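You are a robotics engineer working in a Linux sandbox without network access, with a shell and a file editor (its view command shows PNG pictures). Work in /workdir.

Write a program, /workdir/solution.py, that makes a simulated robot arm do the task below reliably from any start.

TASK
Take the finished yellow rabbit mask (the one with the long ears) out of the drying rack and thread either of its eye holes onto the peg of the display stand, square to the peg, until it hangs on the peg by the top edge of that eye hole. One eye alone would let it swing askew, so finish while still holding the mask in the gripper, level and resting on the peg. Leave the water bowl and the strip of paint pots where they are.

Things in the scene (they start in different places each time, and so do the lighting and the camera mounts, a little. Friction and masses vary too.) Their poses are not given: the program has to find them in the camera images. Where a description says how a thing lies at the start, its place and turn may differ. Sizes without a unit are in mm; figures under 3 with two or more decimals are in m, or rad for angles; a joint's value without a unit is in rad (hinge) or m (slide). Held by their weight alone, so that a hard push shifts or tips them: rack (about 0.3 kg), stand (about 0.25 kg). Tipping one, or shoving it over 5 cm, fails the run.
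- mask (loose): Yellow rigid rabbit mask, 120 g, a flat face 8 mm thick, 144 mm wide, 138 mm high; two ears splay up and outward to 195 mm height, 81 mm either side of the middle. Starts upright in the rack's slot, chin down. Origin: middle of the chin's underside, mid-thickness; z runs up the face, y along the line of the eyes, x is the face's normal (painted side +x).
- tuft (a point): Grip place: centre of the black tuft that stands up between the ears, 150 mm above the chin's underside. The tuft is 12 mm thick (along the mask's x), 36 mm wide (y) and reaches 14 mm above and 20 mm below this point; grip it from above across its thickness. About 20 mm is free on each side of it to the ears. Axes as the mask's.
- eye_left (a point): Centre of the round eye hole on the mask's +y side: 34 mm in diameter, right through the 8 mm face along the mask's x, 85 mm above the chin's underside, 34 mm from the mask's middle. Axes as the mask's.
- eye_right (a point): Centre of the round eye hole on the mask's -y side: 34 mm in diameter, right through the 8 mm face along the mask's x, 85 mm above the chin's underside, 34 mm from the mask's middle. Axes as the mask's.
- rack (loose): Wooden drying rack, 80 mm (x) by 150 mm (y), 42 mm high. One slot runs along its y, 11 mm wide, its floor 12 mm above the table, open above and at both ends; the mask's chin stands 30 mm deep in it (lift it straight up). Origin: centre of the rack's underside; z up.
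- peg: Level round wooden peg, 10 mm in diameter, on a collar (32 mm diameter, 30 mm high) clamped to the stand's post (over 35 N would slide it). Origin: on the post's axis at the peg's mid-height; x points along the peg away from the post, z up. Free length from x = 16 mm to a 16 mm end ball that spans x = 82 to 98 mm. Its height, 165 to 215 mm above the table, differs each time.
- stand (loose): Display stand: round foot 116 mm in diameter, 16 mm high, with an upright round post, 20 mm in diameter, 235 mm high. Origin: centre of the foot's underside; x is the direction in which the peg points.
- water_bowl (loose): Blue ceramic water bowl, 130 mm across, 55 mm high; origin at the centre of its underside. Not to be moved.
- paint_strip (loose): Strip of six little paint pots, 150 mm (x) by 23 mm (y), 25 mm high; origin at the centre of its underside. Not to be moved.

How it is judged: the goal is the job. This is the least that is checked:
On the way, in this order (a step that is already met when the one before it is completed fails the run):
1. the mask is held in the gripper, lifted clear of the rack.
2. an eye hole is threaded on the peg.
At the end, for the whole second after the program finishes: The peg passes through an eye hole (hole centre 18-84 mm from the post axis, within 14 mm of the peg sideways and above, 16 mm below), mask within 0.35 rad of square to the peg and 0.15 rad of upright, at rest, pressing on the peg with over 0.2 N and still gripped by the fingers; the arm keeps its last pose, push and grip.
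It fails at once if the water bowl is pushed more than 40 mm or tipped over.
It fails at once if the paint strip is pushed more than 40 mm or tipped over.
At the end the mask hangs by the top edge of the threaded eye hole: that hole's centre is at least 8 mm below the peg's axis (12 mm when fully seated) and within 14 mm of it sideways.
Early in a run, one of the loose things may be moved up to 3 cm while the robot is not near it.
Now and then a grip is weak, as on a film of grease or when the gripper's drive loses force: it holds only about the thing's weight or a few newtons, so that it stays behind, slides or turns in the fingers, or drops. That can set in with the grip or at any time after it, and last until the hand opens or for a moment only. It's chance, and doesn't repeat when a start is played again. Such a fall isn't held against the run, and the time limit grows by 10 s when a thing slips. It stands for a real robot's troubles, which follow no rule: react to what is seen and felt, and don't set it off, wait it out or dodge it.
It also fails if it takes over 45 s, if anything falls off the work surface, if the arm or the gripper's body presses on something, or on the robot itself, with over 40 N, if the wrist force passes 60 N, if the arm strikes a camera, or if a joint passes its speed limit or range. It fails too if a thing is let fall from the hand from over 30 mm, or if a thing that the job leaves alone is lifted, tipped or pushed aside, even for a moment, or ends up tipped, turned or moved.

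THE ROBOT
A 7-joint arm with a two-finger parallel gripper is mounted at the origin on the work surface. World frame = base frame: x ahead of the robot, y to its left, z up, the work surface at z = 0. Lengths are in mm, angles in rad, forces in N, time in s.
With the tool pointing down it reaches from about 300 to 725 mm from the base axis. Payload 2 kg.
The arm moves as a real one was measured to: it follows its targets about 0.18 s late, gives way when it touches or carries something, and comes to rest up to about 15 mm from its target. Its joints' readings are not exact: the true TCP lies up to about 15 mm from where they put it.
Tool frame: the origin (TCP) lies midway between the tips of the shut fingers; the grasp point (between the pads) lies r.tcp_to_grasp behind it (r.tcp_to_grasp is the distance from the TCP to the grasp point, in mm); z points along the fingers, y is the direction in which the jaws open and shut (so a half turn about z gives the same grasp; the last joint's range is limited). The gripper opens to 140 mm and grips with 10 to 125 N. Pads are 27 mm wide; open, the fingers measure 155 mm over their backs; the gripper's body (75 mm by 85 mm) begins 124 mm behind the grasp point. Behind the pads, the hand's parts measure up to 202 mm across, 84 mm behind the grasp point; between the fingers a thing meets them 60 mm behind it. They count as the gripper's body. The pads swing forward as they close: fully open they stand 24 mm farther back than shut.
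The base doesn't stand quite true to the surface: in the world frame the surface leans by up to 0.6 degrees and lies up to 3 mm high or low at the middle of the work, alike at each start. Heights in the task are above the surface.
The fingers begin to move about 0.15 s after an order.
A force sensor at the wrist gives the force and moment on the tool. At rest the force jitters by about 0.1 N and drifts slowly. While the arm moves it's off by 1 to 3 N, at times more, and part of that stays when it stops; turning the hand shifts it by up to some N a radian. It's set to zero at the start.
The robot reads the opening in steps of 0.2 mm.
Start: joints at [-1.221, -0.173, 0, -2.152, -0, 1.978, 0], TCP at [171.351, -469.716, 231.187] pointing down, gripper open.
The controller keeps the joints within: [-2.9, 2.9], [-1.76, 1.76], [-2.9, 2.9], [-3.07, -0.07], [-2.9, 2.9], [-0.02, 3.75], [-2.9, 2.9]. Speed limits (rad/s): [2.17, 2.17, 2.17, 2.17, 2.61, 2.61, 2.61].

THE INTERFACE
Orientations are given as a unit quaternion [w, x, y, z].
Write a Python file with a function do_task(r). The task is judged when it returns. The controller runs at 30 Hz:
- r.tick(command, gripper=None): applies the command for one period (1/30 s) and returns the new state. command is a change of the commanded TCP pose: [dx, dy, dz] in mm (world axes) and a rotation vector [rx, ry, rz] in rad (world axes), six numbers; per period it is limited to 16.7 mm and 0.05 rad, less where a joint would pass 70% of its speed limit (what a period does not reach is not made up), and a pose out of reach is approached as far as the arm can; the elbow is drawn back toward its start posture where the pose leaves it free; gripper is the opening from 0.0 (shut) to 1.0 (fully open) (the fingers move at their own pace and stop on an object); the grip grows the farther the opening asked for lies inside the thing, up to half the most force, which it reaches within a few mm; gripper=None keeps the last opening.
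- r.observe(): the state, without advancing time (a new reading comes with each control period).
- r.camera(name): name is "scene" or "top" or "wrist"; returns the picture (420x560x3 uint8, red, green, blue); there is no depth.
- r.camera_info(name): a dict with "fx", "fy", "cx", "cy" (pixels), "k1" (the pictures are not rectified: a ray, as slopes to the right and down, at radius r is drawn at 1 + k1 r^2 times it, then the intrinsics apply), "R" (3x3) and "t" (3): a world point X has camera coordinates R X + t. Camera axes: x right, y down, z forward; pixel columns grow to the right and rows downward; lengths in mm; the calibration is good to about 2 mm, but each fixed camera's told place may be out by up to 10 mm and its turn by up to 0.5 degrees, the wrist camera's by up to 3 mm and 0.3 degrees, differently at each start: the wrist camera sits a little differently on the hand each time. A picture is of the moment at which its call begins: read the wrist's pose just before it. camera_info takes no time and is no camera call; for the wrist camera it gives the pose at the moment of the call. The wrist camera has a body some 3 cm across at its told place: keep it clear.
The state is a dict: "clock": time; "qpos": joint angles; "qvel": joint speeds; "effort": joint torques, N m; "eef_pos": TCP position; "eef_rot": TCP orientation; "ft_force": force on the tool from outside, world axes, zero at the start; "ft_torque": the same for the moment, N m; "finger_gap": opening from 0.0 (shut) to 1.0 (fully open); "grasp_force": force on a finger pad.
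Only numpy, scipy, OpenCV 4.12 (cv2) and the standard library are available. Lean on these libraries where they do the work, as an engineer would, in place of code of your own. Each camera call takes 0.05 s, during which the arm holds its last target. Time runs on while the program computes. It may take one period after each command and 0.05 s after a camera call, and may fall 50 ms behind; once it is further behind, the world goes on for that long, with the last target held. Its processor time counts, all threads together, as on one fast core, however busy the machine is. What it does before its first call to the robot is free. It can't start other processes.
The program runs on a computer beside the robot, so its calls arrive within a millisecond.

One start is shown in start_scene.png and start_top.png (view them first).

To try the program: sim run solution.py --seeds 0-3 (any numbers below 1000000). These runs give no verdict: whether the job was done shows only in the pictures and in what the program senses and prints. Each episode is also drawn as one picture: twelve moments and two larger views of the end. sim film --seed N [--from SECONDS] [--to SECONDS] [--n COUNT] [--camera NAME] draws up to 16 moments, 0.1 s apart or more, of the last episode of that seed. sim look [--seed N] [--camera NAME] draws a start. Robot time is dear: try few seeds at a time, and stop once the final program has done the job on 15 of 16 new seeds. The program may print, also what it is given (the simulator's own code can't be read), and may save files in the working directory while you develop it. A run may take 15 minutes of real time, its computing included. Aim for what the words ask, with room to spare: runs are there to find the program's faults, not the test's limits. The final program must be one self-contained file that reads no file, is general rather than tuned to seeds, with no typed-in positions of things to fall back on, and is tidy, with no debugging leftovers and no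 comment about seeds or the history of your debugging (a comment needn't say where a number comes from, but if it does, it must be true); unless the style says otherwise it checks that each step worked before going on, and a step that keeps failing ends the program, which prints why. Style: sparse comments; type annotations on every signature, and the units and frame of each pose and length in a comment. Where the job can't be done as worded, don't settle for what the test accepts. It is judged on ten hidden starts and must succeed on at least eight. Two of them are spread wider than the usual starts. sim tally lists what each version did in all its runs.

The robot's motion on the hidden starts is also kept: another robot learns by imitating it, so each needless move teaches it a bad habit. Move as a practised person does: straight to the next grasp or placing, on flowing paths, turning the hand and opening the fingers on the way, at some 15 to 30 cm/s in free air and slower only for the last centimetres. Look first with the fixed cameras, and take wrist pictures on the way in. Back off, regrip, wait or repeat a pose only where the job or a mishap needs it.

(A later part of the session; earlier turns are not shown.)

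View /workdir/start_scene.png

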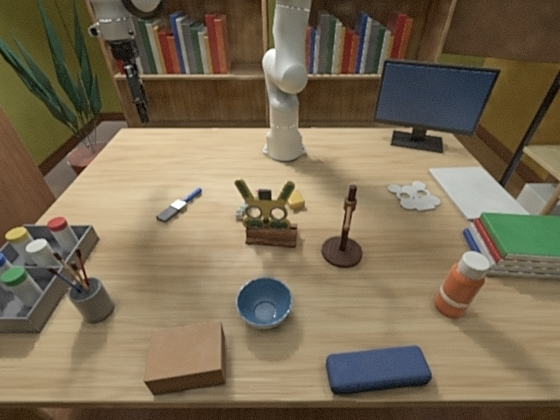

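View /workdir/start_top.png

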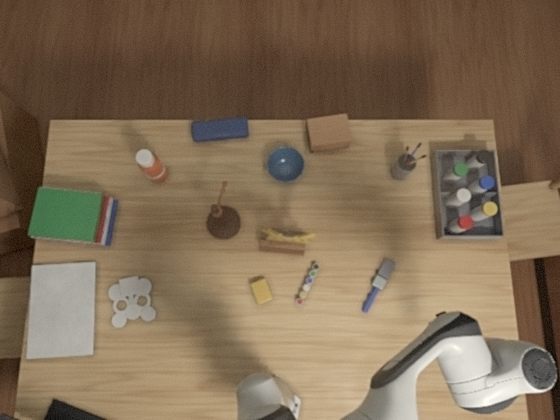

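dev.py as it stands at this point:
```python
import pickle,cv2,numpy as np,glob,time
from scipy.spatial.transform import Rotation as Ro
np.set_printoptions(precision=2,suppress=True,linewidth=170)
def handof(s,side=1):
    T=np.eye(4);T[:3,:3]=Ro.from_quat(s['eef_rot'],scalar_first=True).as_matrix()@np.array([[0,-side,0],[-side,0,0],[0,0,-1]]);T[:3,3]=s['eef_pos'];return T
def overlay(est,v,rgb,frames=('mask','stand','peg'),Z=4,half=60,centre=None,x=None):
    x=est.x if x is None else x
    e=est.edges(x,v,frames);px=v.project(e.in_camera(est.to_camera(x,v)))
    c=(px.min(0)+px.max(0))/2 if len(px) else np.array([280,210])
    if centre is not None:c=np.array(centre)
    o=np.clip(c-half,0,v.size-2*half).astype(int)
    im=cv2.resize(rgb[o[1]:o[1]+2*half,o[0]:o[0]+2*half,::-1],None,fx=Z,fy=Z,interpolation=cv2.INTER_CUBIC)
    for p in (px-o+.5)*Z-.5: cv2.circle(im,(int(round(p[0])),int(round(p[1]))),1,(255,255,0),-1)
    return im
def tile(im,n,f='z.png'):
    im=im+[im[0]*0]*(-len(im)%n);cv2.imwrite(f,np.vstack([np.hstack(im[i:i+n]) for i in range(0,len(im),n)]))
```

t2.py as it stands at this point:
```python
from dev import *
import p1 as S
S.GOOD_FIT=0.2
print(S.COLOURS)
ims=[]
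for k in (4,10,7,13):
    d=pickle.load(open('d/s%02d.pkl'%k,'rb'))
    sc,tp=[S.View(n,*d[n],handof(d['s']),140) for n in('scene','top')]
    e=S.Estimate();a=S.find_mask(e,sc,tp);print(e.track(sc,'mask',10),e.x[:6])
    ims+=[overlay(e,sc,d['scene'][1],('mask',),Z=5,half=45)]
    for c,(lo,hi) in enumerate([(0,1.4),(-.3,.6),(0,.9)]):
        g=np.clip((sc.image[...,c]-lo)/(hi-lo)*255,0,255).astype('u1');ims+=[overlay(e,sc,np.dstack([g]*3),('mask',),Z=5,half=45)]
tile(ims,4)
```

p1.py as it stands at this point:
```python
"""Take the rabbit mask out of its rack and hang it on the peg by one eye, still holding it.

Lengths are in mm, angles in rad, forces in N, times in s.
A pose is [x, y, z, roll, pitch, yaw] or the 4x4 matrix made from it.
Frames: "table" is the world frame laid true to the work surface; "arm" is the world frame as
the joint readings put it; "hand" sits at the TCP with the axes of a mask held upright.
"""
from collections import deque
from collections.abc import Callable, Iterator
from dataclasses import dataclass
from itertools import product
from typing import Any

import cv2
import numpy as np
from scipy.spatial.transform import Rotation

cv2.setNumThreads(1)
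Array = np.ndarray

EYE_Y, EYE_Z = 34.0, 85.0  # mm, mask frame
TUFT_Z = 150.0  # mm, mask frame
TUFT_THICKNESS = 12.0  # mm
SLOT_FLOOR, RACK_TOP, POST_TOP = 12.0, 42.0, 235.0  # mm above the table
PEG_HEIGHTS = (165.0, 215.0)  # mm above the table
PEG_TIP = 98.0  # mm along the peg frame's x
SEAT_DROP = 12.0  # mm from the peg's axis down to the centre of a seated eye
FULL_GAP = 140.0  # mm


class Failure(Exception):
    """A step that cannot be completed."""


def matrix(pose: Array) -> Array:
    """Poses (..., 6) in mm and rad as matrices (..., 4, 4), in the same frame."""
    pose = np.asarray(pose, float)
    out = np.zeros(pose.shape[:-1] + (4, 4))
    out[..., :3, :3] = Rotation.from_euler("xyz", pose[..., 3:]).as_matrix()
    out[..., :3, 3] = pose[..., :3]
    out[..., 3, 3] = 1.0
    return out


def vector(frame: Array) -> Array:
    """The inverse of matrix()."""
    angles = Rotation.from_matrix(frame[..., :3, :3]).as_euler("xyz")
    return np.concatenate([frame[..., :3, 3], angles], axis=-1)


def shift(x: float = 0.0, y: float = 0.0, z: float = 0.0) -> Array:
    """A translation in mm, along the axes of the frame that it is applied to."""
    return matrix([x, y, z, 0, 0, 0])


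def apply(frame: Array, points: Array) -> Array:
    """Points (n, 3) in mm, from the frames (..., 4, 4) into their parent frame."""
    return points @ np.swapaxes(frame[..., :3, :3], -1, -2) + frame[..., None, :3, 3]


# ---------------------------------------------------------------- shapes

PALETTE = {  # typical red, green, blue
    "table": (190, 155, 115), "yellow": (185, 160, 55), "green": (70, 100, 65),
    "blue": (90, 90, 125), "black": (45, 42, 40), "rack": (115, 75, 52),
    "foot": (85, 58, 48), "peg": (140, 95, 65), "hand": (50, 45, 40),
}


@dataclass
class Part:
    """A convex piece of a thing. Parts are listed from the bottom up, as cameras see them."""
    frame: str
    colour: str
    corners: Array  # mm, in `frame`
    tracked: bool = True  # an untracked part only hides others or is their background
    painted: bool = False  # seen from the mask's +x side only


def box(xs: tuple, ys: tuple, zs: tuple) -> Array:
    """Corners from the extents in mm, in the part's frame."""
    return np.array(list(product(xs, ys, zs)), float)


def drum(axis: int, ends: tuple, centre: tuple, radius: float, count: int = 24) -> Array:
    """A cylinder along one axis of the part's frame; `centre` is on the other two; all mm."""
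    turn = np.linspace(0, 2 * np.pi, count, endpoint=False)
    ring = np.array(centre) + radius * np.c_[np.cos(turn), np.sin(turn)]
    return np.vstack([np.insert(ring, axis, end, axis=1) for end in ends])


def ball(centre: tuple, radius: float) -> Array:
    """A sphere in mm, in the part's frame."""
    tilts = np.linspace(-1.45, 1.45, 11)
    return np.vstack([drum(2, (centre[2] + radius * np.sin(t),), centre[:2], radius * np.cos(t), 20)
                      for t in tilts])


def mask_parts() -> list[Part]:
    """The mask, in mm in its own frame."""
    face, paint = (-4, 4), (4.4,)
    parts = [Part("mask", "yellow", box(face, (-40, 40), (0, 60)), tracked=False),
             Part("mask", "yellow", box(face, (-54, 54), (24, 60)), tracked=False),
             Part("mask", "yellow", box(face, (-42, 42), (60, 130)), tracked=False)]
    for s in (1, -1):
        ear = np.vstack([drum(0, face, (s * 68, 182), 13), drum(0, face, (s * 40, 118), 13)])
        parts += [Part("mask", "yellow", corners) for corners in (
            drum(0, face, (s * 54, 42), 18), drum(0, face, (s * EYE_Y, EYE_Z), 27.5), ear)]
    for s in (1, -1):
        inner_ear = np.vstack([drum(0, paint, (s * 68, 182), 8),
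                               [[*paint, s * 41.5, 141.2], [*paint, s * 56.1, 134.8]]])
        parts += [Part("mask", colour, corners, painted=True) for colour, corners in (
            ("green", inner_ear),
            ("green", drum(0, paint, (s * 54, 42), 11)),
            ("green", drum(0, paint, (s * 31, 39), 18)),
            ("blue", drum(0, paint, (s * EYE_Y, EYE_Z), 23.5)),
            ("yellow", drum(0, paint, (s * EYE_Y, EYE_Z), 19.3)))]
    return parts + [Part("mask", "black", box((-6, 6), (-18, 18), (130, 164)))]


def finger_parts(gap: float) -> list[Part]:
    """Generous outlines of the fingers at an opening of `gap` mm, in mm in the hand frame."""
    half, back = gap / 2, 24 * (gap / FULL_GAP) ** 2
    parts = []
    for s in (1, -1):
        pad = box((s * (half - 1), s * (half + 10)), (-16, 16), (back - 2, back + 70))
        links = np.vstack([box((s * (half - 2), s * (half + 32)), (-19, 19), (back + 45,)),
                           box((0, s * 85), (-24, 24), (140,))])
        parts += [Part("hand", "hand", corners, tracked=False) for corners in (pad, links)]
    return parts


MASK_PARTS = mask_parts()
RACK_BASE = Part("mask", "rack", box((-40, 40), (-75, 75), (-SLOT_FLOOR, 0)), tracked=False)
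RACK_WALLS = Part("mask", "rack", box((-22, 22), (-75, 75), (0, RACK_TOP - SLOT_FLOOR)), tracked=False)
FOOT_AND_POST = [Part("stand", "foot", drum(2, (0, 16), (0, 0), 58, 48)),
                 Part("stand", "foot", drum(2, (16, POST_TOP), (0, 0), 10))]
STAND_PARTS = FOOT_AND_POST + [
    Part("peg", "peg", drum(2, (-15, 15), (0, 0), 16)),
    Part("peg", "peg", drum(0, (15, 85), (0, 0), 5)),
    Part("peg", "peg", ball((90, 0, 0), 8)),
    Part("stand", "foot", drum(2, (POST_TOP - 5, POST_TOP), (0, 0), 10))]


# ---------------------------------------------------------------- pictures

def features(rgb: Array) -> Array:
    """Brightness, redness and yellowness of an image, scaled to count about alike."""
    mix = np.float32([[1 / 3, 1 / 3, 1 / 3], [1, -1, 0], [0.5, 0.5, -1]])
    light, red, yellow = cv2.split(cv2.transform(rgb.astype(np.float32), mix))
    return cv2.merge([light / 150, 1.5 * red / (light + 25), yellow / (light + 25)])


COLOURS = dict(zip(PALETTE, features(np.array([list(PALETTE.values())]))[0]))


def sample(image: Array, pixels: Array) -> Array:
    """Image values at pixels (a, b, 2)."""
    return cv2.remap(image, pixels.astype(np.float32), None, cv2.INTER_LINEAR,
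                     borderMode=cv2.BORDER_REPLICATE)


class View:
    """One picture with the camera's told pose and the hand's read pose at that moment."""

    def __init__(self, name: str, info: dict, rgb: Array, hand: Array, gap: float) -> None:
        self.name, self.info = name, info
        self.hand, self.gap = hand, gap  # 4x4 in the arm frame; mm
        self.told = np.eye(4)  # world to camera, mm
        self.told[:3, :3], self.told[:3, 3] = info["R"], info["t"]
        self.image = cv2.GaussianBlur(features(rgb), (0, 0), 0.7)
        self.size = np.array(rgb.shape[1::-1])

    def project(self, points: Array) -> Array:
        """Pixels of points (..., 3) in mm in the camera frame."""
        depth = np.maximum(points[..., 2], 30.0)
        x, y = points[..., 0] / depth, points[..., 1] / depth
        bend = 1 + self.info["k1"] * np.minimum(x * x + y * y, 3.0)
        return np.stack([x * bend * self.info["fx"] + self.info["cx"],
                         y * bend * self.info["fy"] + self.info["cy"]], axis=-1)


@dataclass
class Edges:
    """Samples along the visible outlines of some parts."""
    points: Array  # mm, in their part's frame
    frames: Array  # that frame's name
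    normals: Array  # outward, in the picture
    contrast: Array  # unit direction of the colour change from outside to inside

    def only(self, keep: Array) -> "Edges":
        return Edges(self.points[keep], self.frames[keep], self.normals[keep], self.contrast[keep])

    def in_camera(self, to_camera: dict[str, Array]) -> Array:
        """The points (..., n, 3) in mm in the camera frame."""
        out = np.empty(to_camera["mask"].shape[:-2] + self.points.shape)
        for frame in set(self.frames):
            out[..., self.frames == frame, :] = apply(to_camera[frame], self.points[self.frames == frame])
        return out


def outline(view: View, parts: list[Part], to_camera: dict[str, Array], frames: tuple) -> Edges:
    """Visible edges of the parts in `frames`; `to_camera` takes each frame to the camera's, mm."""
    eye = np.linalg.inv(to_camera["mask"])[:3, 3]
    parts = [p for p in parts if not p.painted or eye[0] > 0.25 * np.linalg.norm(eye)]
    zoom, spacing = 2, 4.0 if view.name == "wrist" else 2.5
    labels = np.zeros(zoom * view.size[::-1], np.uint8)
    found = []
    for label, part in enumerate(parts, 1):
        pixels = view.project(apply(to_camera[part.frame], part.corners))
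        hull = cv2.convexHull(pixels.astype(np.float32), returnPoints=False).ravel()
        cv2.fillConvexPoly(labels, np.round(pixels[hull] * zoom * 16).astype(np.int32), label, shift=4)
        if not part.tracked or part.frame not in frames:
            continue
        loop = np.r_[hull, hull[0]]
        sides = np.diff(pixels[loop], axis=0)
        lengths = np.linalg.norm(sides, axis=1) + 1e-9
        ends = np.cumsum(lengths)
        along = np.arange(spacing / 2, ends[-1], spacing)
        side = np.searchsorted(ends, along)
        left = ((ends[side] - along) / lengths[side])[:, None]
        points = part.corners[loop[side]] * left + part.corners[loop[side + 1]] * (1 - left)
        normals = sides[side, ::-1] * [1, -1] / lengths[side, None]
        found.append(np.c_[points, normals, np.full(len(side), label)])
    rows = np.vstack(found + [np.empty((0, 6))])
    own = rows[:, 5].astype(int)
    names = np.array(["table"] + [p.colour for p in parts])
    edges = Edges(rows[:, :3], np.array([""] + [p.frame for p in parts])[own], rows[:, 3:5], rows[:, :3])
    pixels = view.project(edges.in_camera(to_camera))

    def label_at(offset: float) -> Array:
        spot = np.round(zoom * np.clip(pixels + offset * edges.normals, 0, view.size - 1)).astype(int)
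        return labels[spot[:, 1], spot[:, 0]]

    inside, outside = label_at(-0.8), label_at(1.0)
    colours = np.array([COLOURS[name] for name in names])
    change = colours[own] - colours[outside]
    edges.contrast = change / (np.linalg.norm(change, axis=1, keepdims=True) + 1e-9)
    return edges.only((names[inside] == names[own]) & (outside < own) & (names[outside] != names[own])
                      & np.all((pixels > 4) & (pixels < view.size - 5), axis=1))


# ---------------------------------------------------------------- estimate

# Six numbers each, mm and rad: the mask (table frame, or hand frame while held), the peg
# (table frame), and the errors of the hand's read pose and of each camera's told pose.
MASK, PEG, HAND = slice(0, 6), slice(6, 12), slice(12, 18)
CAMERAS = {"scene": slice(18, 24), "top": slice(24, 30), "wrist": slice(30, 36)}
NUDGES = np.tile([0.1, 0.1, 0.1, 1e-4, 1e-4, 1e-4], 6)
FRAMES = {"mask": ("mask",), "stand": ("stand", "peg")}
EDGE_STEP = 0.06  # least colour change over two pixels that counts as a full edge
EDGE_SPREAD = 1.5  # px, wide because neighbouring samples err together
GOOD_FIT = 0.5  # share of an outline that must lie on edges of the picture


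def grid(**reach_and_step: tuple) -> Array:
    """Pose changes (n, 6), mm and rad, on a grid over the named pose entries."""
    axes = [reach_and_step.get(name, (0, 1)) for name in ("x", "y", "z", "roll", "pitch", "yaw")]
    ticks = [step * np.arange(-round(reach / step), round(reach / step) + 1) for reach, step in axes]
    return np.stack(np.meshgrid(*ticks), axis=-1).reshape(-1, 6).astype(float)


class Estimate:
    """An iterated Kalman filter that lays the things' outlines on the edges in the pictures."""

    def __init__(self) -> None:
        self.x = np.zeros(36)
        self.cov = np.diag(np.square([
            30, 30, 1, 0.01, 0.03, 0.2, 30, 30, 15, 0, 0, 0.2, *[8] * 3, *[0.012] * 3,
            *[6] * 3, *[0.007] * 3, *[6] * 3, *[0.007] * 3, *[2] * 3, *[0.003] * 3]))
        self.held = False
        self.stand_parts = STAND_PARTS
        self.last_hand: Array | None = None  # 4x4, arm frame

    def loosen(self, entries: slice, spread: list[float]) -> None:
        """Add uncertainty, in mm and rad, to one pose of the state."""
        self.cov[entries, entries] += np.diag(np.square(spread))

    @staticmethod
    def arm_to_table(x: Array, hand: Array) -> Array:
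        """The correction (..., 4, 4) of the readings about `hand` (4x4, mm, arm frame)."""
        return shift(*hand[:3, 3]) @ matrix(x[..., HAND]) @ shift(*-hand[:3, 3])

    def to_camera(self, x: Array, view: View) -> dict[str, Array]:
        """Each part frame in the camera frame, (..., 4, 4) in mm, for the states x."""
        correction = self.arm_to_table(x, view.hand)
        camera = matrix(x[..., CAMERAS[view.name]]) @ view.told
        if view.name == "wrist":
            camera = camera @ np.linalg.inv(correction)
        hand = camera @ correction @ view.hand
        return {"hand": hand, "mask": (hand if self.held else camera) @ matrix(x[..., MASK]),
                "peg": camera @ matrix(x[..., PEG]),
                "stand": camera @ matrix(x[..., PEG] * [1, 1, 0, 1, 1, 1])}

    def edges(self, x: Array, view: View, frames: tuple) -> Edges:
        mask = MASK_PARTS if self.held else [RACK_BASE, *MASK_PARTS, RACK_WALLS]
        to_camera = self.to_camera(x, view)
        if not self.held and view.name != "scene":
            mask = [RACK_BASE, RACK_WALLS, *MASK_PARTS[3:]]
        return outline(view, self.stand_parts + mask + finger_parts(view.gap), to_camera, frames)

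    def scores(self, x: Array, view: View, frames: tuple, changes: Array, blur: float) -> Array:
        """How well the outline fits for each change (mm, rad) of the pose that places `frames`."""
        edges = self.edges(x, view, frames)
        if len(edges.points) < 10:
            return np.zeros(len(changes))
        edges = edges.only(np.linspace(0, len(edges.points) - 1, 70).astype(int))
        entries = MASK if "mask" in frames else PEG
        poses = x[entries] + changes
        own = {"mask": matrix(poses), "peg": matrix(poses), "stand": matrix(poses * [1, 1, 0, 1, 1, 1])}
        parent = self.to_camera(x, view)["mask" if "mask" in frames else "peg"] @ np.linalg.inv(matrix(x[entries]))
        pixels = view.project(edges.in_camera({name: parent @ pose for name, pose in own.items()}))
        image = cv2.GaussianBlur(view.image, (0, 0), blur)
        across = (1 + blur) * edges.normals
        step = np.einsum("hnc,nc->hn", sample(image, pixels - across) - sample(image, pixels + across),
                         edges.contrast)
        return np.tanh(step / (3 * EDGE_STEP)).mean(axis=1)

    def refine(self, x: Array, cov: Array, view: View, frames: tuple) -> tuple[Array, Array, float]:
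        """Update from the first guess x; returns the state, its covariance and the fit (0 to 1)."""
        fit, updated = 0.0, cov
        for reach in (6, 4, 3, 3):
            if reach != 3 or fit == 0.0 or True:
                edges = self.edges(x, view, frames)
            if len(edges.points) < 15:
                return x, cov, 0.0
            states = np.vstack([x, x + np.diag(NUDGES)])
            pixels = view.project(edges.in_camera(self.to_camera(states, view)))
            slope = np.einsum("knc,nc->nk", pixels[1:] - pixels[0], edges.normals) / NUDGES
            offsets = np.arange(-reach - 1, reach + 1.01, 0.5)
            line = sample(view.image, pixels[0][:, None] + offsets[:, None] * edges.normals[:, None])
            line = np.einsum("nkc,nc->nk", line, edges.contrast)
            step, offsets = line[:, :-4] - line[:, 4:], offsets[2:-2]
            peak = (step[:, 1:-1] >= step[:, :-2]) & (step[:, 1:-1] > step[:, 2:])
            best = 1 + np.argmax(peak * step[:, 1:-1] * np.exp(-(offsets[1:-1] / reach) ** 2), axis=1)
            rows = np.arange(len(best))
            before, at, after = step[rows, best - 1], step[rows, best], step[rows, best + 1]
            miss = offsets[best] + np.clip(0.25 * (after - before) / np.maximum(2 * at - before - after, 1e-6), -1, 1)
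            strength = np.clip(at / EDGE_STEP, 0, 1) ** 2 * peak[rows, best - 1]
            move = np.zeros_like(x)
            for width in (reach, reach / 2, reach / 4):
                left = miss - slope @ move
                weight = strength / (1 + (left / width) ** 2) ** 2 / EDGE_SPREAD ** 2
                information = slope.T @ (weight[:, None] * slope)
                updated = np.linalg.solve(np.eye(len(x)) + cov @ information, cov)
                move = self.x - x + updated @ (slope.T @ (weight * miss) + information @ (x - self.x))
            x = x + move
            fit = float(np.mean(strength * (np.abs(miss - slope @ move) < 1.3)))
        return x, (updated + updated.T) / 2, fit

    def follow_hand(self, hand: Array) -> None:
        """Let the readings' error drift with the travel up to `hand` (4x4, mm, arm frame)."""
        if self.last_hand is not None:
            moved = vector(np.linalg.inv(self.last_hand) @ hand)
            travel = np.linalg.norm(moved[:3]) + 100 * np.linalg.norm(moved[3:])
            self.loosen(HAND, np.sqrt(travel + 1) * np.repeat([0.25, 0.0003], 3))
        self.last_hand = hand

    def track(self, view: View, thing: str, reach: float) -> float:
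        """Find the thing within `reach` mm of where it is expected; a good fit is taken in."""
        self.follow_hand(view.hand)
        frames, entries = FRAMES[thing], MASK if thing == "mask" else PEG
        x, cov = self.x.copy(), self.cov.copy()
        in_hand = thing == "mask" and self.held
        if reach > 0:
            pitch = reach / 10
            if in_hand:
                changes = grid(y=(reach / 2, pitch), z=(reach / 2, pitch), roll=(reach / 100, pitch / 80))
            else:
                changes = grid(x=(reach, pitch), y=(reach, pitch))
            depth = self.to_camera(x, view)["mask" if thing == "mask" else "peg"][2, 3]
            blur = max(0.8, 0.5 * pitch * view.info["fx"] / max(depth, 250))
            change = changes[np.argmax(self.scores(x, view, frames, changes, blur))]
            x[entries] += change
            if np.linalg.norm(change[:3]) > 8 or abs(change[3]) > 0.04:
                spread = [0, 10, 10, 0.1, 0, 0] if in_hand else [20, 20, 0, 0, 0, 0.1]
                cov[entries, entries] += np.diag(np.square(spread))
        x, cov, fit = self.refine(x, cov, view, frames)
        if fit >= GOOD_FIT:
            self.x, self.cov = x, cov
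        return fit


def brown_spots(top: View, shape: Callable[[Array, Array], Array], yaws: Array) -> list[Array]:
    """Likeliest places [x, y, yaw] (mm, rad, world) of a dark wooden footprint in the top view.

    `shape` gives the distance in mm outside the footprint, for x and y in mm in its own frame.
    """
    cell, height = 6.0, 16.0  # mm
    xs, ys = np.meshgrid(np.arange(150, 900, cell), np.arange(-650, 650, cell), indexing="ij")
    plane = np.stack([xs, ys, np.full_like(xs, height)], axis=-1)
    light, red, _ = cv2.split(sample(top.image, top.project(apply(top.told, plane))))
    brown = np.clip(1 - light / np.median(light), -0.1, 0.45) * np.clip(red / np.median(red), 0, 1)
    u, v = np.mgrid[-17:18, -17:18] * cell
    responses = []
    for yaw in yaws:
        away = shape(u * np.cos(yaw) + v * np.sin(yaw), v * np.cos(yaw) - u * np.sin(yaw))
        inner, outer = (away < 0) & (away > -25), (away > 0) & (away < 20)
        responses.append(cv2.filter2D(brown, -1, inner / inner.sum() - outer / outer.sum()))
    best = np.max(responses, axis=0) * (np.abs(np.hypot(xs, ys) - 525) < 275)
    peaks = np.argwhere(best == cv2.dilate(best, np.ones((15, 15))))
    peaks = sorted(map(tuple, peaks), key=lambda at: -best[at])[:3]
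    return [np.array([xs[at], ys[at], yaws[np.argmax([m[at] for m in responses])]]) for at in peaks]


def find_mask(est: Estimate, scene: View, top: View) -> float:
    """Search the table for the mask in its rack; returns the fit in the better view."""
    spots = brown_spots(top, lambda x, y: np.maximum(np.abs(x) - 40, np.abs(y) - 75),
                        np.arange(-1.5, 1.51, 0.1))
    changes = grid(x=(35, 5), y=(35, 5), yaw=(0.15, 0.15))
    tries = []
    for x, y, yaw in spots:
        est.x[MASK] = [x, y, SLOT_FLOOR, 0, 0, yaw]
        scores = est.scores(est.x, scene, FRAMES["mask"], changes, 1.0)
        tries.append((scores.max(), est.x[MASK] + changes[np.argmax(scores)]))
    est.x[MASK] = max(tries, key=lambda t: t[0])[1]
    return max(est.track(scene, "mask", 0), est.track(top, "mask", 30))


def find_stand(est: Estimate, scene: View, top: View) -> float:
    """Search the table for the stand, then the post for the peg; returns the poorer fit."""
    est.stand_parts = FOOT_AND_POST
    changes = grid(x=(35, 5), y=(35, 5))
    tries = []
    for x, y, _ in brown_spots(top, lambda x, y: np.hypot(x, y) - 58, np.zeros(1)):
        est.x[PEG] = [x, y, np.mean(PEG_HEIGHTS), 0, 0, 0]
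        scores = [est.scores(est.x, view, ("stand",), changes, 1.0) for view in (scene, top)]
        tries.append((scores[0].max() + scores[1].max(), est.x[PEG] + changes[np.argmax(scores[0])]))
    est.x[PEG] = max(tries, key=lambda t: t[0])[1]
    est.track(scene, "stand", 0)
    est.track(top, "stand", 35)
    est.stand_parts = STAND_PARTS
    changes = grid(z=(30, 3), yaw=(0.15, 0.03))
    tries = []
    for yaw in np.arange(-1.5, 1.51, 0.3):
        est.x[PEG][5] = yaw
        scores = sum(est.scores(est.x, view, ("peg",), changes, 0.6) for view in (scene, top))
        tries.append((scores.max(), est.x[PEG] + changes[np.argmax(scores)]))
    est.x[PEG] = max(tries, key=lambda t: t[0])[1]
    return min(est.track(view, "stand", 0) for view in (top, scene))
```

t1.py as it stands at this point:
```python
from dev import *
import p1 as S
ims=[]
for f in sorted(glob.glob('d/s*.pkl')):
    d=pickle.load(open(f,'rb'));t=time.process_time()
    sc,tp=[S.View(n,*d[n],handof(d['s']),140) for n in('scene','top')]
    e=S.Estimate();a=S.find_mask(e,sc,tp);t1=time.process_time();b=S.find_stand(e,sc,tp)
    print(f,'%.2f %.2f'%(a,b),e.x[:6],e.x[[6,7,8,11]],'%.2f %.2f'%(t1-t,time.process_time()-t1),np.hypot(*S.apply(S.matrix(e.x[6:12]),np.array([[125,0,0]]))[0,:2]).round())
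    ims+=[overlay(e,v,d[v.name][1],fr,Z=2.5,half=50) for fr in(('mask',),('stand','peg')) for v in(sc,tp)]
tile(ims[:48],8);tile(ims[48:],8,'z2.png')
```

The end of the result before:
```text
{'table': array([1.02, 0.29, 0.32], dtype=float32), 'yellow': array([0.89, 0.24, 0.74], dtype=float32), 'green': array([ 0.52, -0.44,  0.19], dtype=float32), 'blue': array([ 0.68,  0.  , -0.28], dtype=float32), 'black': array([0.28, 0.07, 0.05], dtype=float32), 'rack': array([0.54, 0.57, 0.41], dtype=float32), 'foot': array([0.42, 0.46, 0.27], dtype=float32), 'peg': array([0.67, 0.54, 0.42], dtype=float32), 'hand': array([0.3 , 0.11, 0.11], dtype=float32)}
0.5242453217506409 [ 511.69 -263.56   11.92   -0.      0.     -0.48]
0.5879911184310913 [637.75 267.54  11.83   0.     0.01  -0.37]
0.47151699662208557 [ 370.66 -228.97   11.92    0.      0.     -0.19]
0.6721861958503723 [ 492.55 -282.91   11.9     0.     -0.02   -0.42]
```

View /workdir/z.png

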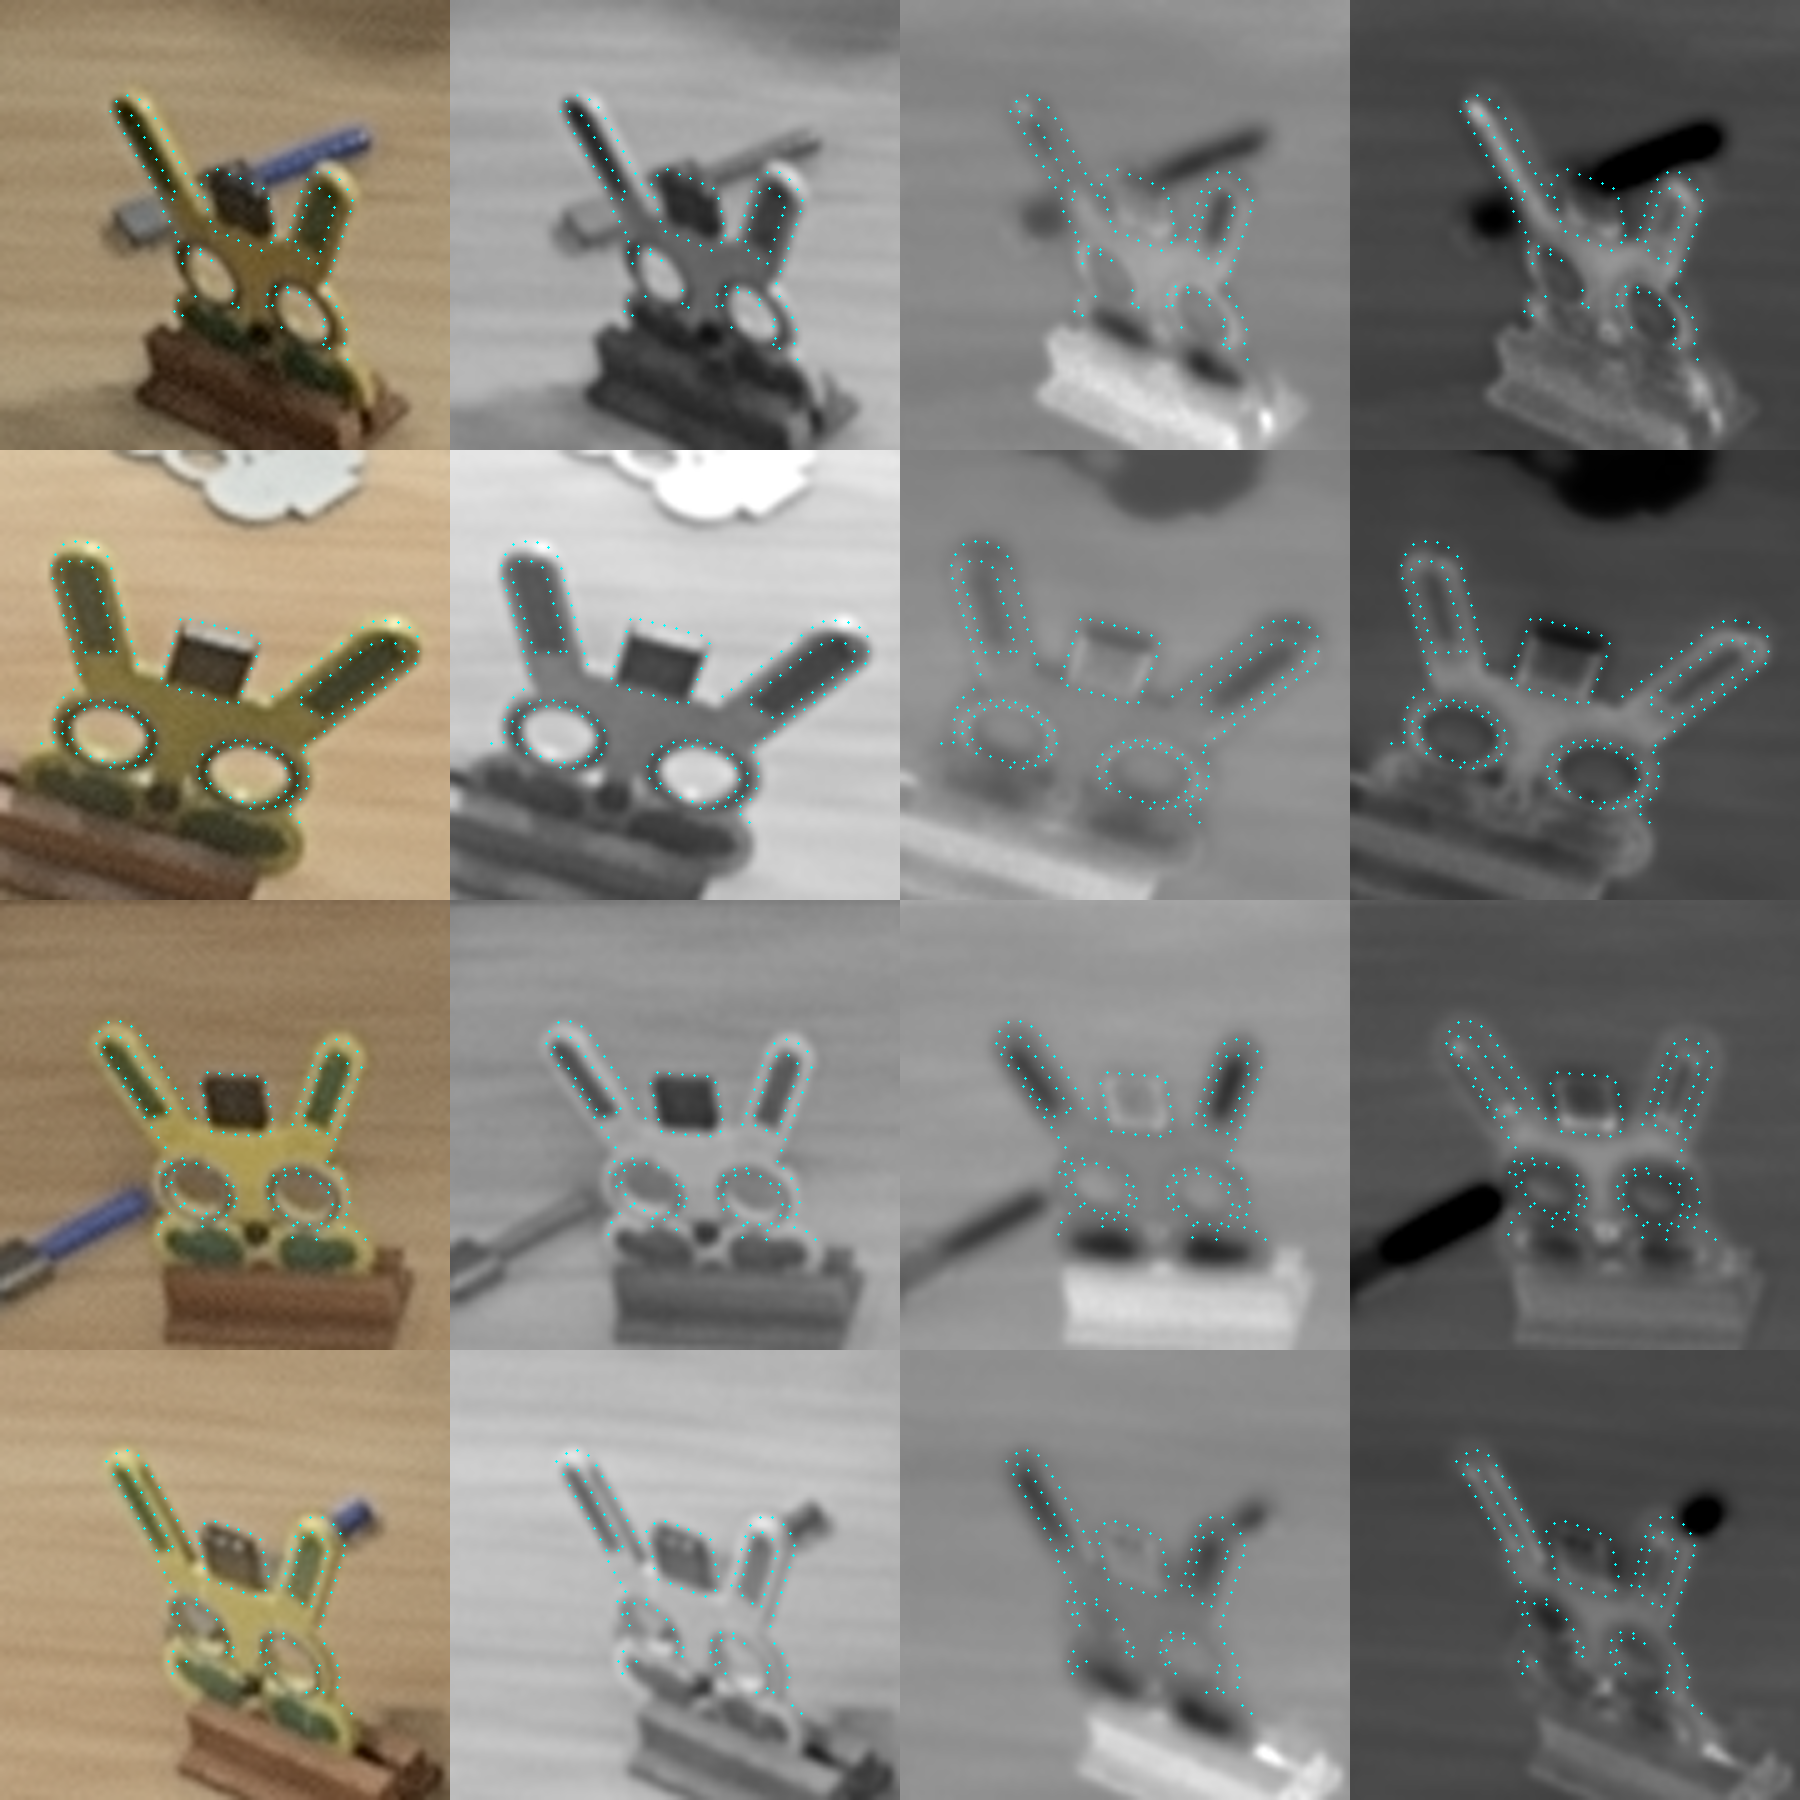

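```bash
cd /workdir; python3 - <<'E'
s=open('p1.py').read()
a=s.index('def mask_parts');b=s.index('def finger_parts')
s=s[:a]+'''def mask_parts() -> list[Part]:
    """The mask, in mm in its own frame: the whole slab, its front face, then the paint."""
    parts = []
    for colour, xs in (("rim", (-4, 4)), ("face", (4,))):
        front = colour == "face"
        parts += [Part("mask", colour, corners, False, front) for corners in (
            box(xs, (-40, 40), (0, 60)), box(xs, (-54, 54), (24, 60)), box(xs, (-42, 42), (60, 130)))]
        for s in (1, -1):
            ear = np.vstack([drum(0, xs, (s * 68, 182), 13), drum(0, xs, (s * 40, 118), 13)])
            parts += [Part("mask", colour, corners, True, front) for corners in (
                drum(0, xs, (s * 54, 42), 18), drum(0, xs, (s * EYE_Y, EYE_Z), 27.5), ear)]
    paint = (4.4,)
    for s in (1, -1):
        inner_ear = np.vstack([drum(0, paint, (s * 68, 182), 8),
                               [[*paint, s * 41.5, 141.2], [*paint, s * 56.1, 134.8]]])
        parts += [Part("mask", colour, corners, True, True) for colour, corners in (
            ("green", inner_ear),
            ("green", drum(0, paint, (s * 54, 42), 11)),
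            ("green", drum(0, paint, (s * 31, 39), 18)),
            ("blue", drum(0, paint, (s * EYE_Y, EYE_Z), 23.5)),
            ("table", drum(0, paint, (s * EYE_Y, EYE_Z), 19)))]
    return parts + [Part("mask", "black", box((-6, 6), (-18, 18), (131, 164)))]


'''+s[b:]
s=s.replace('''"yellow": (185, 160, 55), "green": (70, 100, 65),
    "blue": (90, 90, 125),''','''"rim": (195, 170, 70), "face": (160, 138, 55), "green": (70, 85, 55),
    "blue": (95, 90, 90),''')
s=s.replace('''    painted: bool = False  # seen from the mask's +x side only''','''    front: bool = False  # seen from the mask's +x side only''').replace('p.painted','p.front')
s=s.replace('''def outline(view: View, parts: list[Part], to_camera: dict[str, Array], frames: tuple) -> Edges:
    """Visible edges of the parts in `frames`; `to_camera` takes each frame to the camera's, mm."""''','''def outline(view: View, parts: list[Part], to_camera: dict[str, Array], frames: tuple,
            aligned: bool) -> Edges:
    """Visible edges of the parts in `frames`; `to_camera` takes each frame to the camera's, mm.

    Shading varies, so once the outline is `aligned` its brightness steps are read off the picture.
    """''')
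s=s.replace('''    edges.contrast = change /''','''    if aligned and len(own):
        light = sample(view.image, pixels + np.array([-1.3, 1.3])[:, None, None] * edges.normals)[..., 0]
        group = np.unique(own * 256 + outside, return_inverse=True)[1]
        steps = np.bincount(group, light[0] - light[1])[group]
        change[:, 0] = (2 * steps + 2 * change[:, 0]) / (np.bincount(group)[group] + 2)
    edges.contrast = change /''')
a=s.index('    def edges(self');b=s.index('    def scores')
s=s[:a]+'''    def edges(self, x: Array, view: View, frames: tuple, aligned: bool = False) -> Edges:
        rack = [] if self.held else RACK_PARTS
        parts = self.stand_parts + rack + MASK_PARTS + finger_parts(view.gap)
        edges = outline(view, parts, self.to_camera(x, view), frames, aligned)
        in_slot = (edges.frames == "mask") & (edges.points[:, 2] < RACK_TOP - SLOT_FLOOR + 6)
        return edges if self.held else edges.only(~in_slot)

'''+s[b:]
a=s.index('RACK_BASE =');b=s.index('FOOT_AND_POST =')
s=s[:a]+'''RACK_PARTS = [Part("mask", "rack", box((-40, 40), (-75, 75), (-SLOT_FLOOR, 0)), False),
              Part("mask", "rack", box((-22, 22), (-75, 75), (0, RACK_TOP - SLOT_FLOOR)), False)]
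'''+s[b:]
s=s.replace('''        for reach in (6, 4, 3, 3):
            if reach != 3 or fit == 0.0 or True:
                edges = self.edges(x, view, frames)
''','''        for round_, reach in enumerate((6, 4, 3) if view.name == "wrist" else (3, 2.5, 2)):
            if round_ < 2:
                edges = self.edges(x, view, frames, aligned=round_ == 1)
''')
s=s.replace('''    for x, y, yaw in spots:
        est.x[MASK] = [x, y, SLOT_FLOOR, 0, 0, yaw]
        scores = est.scores(est.x, scene, FRAMES["mask"], changes, 1.0)
        tries.append((scores.max(), est.x[MASK] + changes[np.argmax(scores)]))
''','''    for x, y, yaw in spots:
        est.x[MASK] = [x, y, SLOT_FLOOR, 0, 0, yaw]
        scores = [est.scores(est.x, view, FRAMES["mask"], changes, 0.8) for view in (scene, top)]
        tries.append((scores[0].max() + scores[1].max(), est.x[MASK] + changes[np.argmax(scores[0])]))
        print('   ',x,y,round(yaw,1),scores[0].max().round(2),scores[1].max().round(2),end='')
''').replace('return max(est.track(scene, "mask", 0), est.track(top, "mask", 30))','return np.array((est.track(scene, "mask", 0), est.track(top, "mask", 30)))')
open('p1.py','w').write(s)
s=open('t1.py').read().replace("'%.2f %.2f'%(a,b)","a,round(b,2)").replace("print(f,","print('\\n',f,")
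open('t1.py','w').write(s)
E
OMP_NUM_THREADS=1 python3 t1.py
```

```text
    564.0 550.0 1.4 0.13 0.11    492.0 -146.0 0.1 0.08 0.14    522.0 268.0 0.1 0.76 0.56
 d/s00.pkl [0.75 0.69] 0.86 [511.52 296.43  11.98   0.     0.     0.11] [ 489.55 -143.04  164.98    0.19] 0.14 0.18 624.0
    528.0 376.0 -0.4 0.11 0.18    564.0 562.0 1.5 0.09 0.12    468.0 -218.0 -0.1 0.63 0.48
 d/s01.pkl [0.69 0.83] 0.76 [ 468.61 -202.26   11.97    0.      0.01   -0.03] [532.19 353.79 204.62  -0.06] 0.13 0.18 743.0
    564.0 550.0 1.5 0.13 0.21    498.0 268.0 -0.2 0.69 0.42    594.0 -164.0 -0.1 0.13 0.16
 d/s02.pkl [0.73 0.69] 0.88 [494.43 281.88  11.92  -0.     0.    -0.24] [ 595.47 -149.09  200.27   -0.35] 0.12 0.17 738.0
    528.0 208.0 -0.8 0.13 0.14    498.0 -170.0 0.0 0.6 0.49    708.0 352.0 -0.7 0.07 0.32
 d/s03.pkl [0.66 0.65] 0.71 [ 502.85 -169.98   11.96    0.      0.     -0.07] [529.95 215.22 190.52  -0.23] 0.15 0.23 678.0
    588.0 244.0 -0.9 0.1 0.17    588.0 538.0 1.5 0.11 0.13    498.0 -278.0 -0.6 0.73 0.53
 d/s04.pkl [0.76 0.88] 0.68 [ 512.76 -259.37   12.      0.      0.     -0.47] [587.54 232.58 209.07  -0.35] 0.16 0.20 730.0
    558.0 -152.0 1.4 0.16 0.12    582.0 196.0 -0.6 0.66 0.49    570.0 -536.0 1.5 0.11 0.13
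 d/s05.pkl [0.77 0.85] 0.9 [597.98 222.42  11.99  -0.    -0.    -0.6 ] [ 537.26 -159.46  206.98   -0.25] 0.16 0.19 685.0
    504.0 274.0 0.1 0.57 0.13    492.0 -104.0 0.1 0.08 0.1    450.0 280.0 -0.1 0.68 0.51
 d/s06.pkl [0.72 0.86] 0.87 [447.01 259.53  11.97  -0.    -0.    -0.  ] [ 502.13 -103.14  217.15   -0.1 ] 0.14 0.18 637.0
    516.0 352.0 -1.1 0.12 0.09    678.0 382.0 -1.5 0.1 0.21    384.0 -224.0 -0.1 0.44 0.56
 d/s07.pkl [0.55 0.81] 0.72 [ 382.32 -226.02   12.06    0.     -0.01   -0.11] [511.66 345.94 189.46   0.17] 0.13 0.17 733.0
    432.0 -134.0 1.1 0.16 0.15    444.0 304.0 0.4 0.28 0.49    588.0 538.0 1.5 0.07 0.13
 d/s08.pkl [0.46 0.76] 0.78 [481.05 308.86  12.     0.    -0.     0.59] [ 429.39 -115.4   173.46   -0.09] 0.14 0.17 568.0
    576.0 550.0 1.4 0.11 0.11    498.0 154.0 -0.1 0.12 0.18    432.0 -50.0 0.1 0.72 0.45
 d/s09.pkl [0.79 0.83] 0.8 [431.09 -45.07  11.96   0.    -0.     0.11] [481.14 157.43 210.5    0.34] 0.18 0.20 631.0
    414.0 -266.0 0.8 0.12 0.1    570.0 550.0 1.4 0.11 0.11    636.0 238.0 -0.4 0.69 0.52
 d/s10.pkl [0.68 0.79] 0.89 [639.61 262.21  11.96  -0.    -0.    -0.38] [ 401.98 -258.91  204.68    0.28] 0.13 0.18 568.0
    444.0 -62.0 -1.4 0.35 0.14    372.0 298.0 -0.4 0.74 0.56    546.0 544.0 1.4 0.1 0.13
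 d/s11.pkl [0.85 0.87] 0.83 [368.77 294.22  11.97  -0.    -0.    -0.37] [429.42 -65.54 178.66  -0.28] 0.17 0.18 559.0
    600.0 244.0 -0.3 0.11 0.1    570.0 556.0 1.4 0.09 0.17    408.0 -254.0 -0.1 0.69 0.43
 d/s12.pkl [0.76 0.69] 0.79 [ 393.88 -266.5    11.97    0.      0.01   -0.09] [581.65 245.23 185.68  -0.37] 0.13 0.17 726.0
    486.0 -242.0 -0.2 0.45 0.34    570.0 -554.0 -1.5 0.07 0.2    378.0 340.0 -0.1 0.09 0.17
 d/s13.pkl [0.69 0.45] 0.69 [ 487.91 -279.05   12.     -0.      0.01   -0.42] [398.84 332.54 177.59  -0.31] 0.12 0.17 596.0
    588.0 136.0 1.4 0.27 0.1    540.0 -272.0 0.8 0.5 0.17    618.0 -338.0 1.0 0.12 0.24
 d/s14.pkl [0.6  0.62] 0.88 [ 560.57 -263.85   12.35    0.      0.01    0.54] [589.99 126.65 201.4    0.19] 0.13 0.17 728.0
    498.0 -260.0 0.8 0.16 0.09    522.0 -602.0 -0.1 0.13 0.22    444.0 142.0 -0.7 0.43 0.43
 d/s15.pkl [0.67 0.88] 0.72 [461.98 155.18  11.99  -0.     0.    -0.64] [ 490.24 -267.29  207.06   -0.12] 0.13 0.17 676.0
    558.0 556.0 1.5 0.11 0.09    492.0 -212.0 0.3 0.08 0.07    480.0 190.0 0.1 0.74 0.53
 d/s16.pkl [0.75 0.66] 0.88 [482.17 190.36  11.97  -0.    -0.    -0.05] [ 486.05 -210.34  215.33    0.11] 0.13 0.20 641.0
    546.0 172.0 -0.1 0.09 0.12    594.0 -164.0 0.1 0.6 0.41    462.0 622.0 0.0 0.15 0.16
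 d/s17.pkl [0.61 0.58] 0.73 [ 600.2  -186.18   12.05   -0.      0.      0.39] [540.34 172.97 194.89   0.32] 0.14 0.20 692.0
    552.0 292.0 -0.3 0.14 0.1    462.0 -140.0 -0.3 0.46 0.34    552.0 550.0 1.5 0.07 0.14
 d/s18.pkl [0.63 0.8 ] 0.84 [ 468.51 -150.19   12.04    0.     -0.     -0.57] [543.17 287.98 211.81   0.06] 0.14 0.20 730.0
    468.0 190.0 0.1 0.11 0.09    462.0 -86.0 0.1 0.65 0.45    576.0 -554.0 -1.5 0.05 0.19
 d/s19.pkl [0.78 0.75] 0.81 [454.53 -63.81  11.94  -0.    -0.     0.09] [467.04 178.95 198.42   0.04] 0.15 0.19 620.0
    456.0 -248.0 -1.3 0.24 0.13    450.0 154.0 -0.6 0.52 0.26    678.0 424.0 -1.5 0.12 0.1
 d/s20.pkl [0.53 0.66] 0.81 [459.86 131.14  11.97  -0.    -0.    -0.35] [ 450.54 -266.17  165.44   -0.35] 0.16 0.20 647.0
    414.0 190.0 1.5 0.35 0.13    270.0 520.0 -1.5 0.17 0.11    552.0 -344.0 0.1 0.71 0.44
 d/s21.pkl [0.74 0.69] 0.76 [ 547.2  -334.66   12.01   -0.     -0.      0.17] [411.28 210.81 167.46   0.42] 0.16 0.21 587.0
    492.0 202.0 -0.9 0.15 0.2    462.0 610.0 -0.1 0.13 0.18    582.0 544.0 1.5 0.13 0.12
 d/s22.pkl [0.16 0.35] 0.89 [482.  177.   12.    0.    0.   -0.9] [493.78 213.86 183.76   0.28] 0.15 0.21 662.0
    480.0 -116.0 1.5 0.34 0.23    426.0 226.0 -0.3 0.51 0.43    750.0 -8.0 0.1 0.07 0.23
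 d/s23.pkl [0.48 0.92] 0.83 [439.48 222.77  12.     0.    -0.    -0.06] [ 488.34 -122.83  184.98   -0.23] 0.14 0.20 629.0
```

```bash
cd /workdir; cat > t2.py <<'E'
from dev import *
import p1 as S
ims=[]
for k in (22,14,23,20,13,8):
    d=pickle.load(open('d/s%02d.pkl'%k,'rb'))
    top=S.View('top',*d['top'],handof(d['s']),140)
    xs, ys = np.meshgrid(np.arange(250, 800, 2), np.arange(-450, 450, 2), indexing="ij")
    plane = np.stack([xs, ys, np.full_like(xs, 16)], axis=-1)
    px=top.project(S.apply(top.told, plane))
    light, red, yel = cv2.split(S.sample(top.image, px))
    brown = np.clip(1 - light / np.median(light), -0.1, 0.45) * np.clip(red / np.median(red), 0, 1)
    g=lambda a:np.dstack([np.clip(a*255,0,255).astype('u1')]*3)
    ims+=[S.sample(d['top'][1],px)[...,::-1],g(brown*2),g((yel-np.median(yel))*3),g((red-np.median(red))*3+.3)]
tile(ims,4)
E
python3 t2.py
```

View /workdir/z.png

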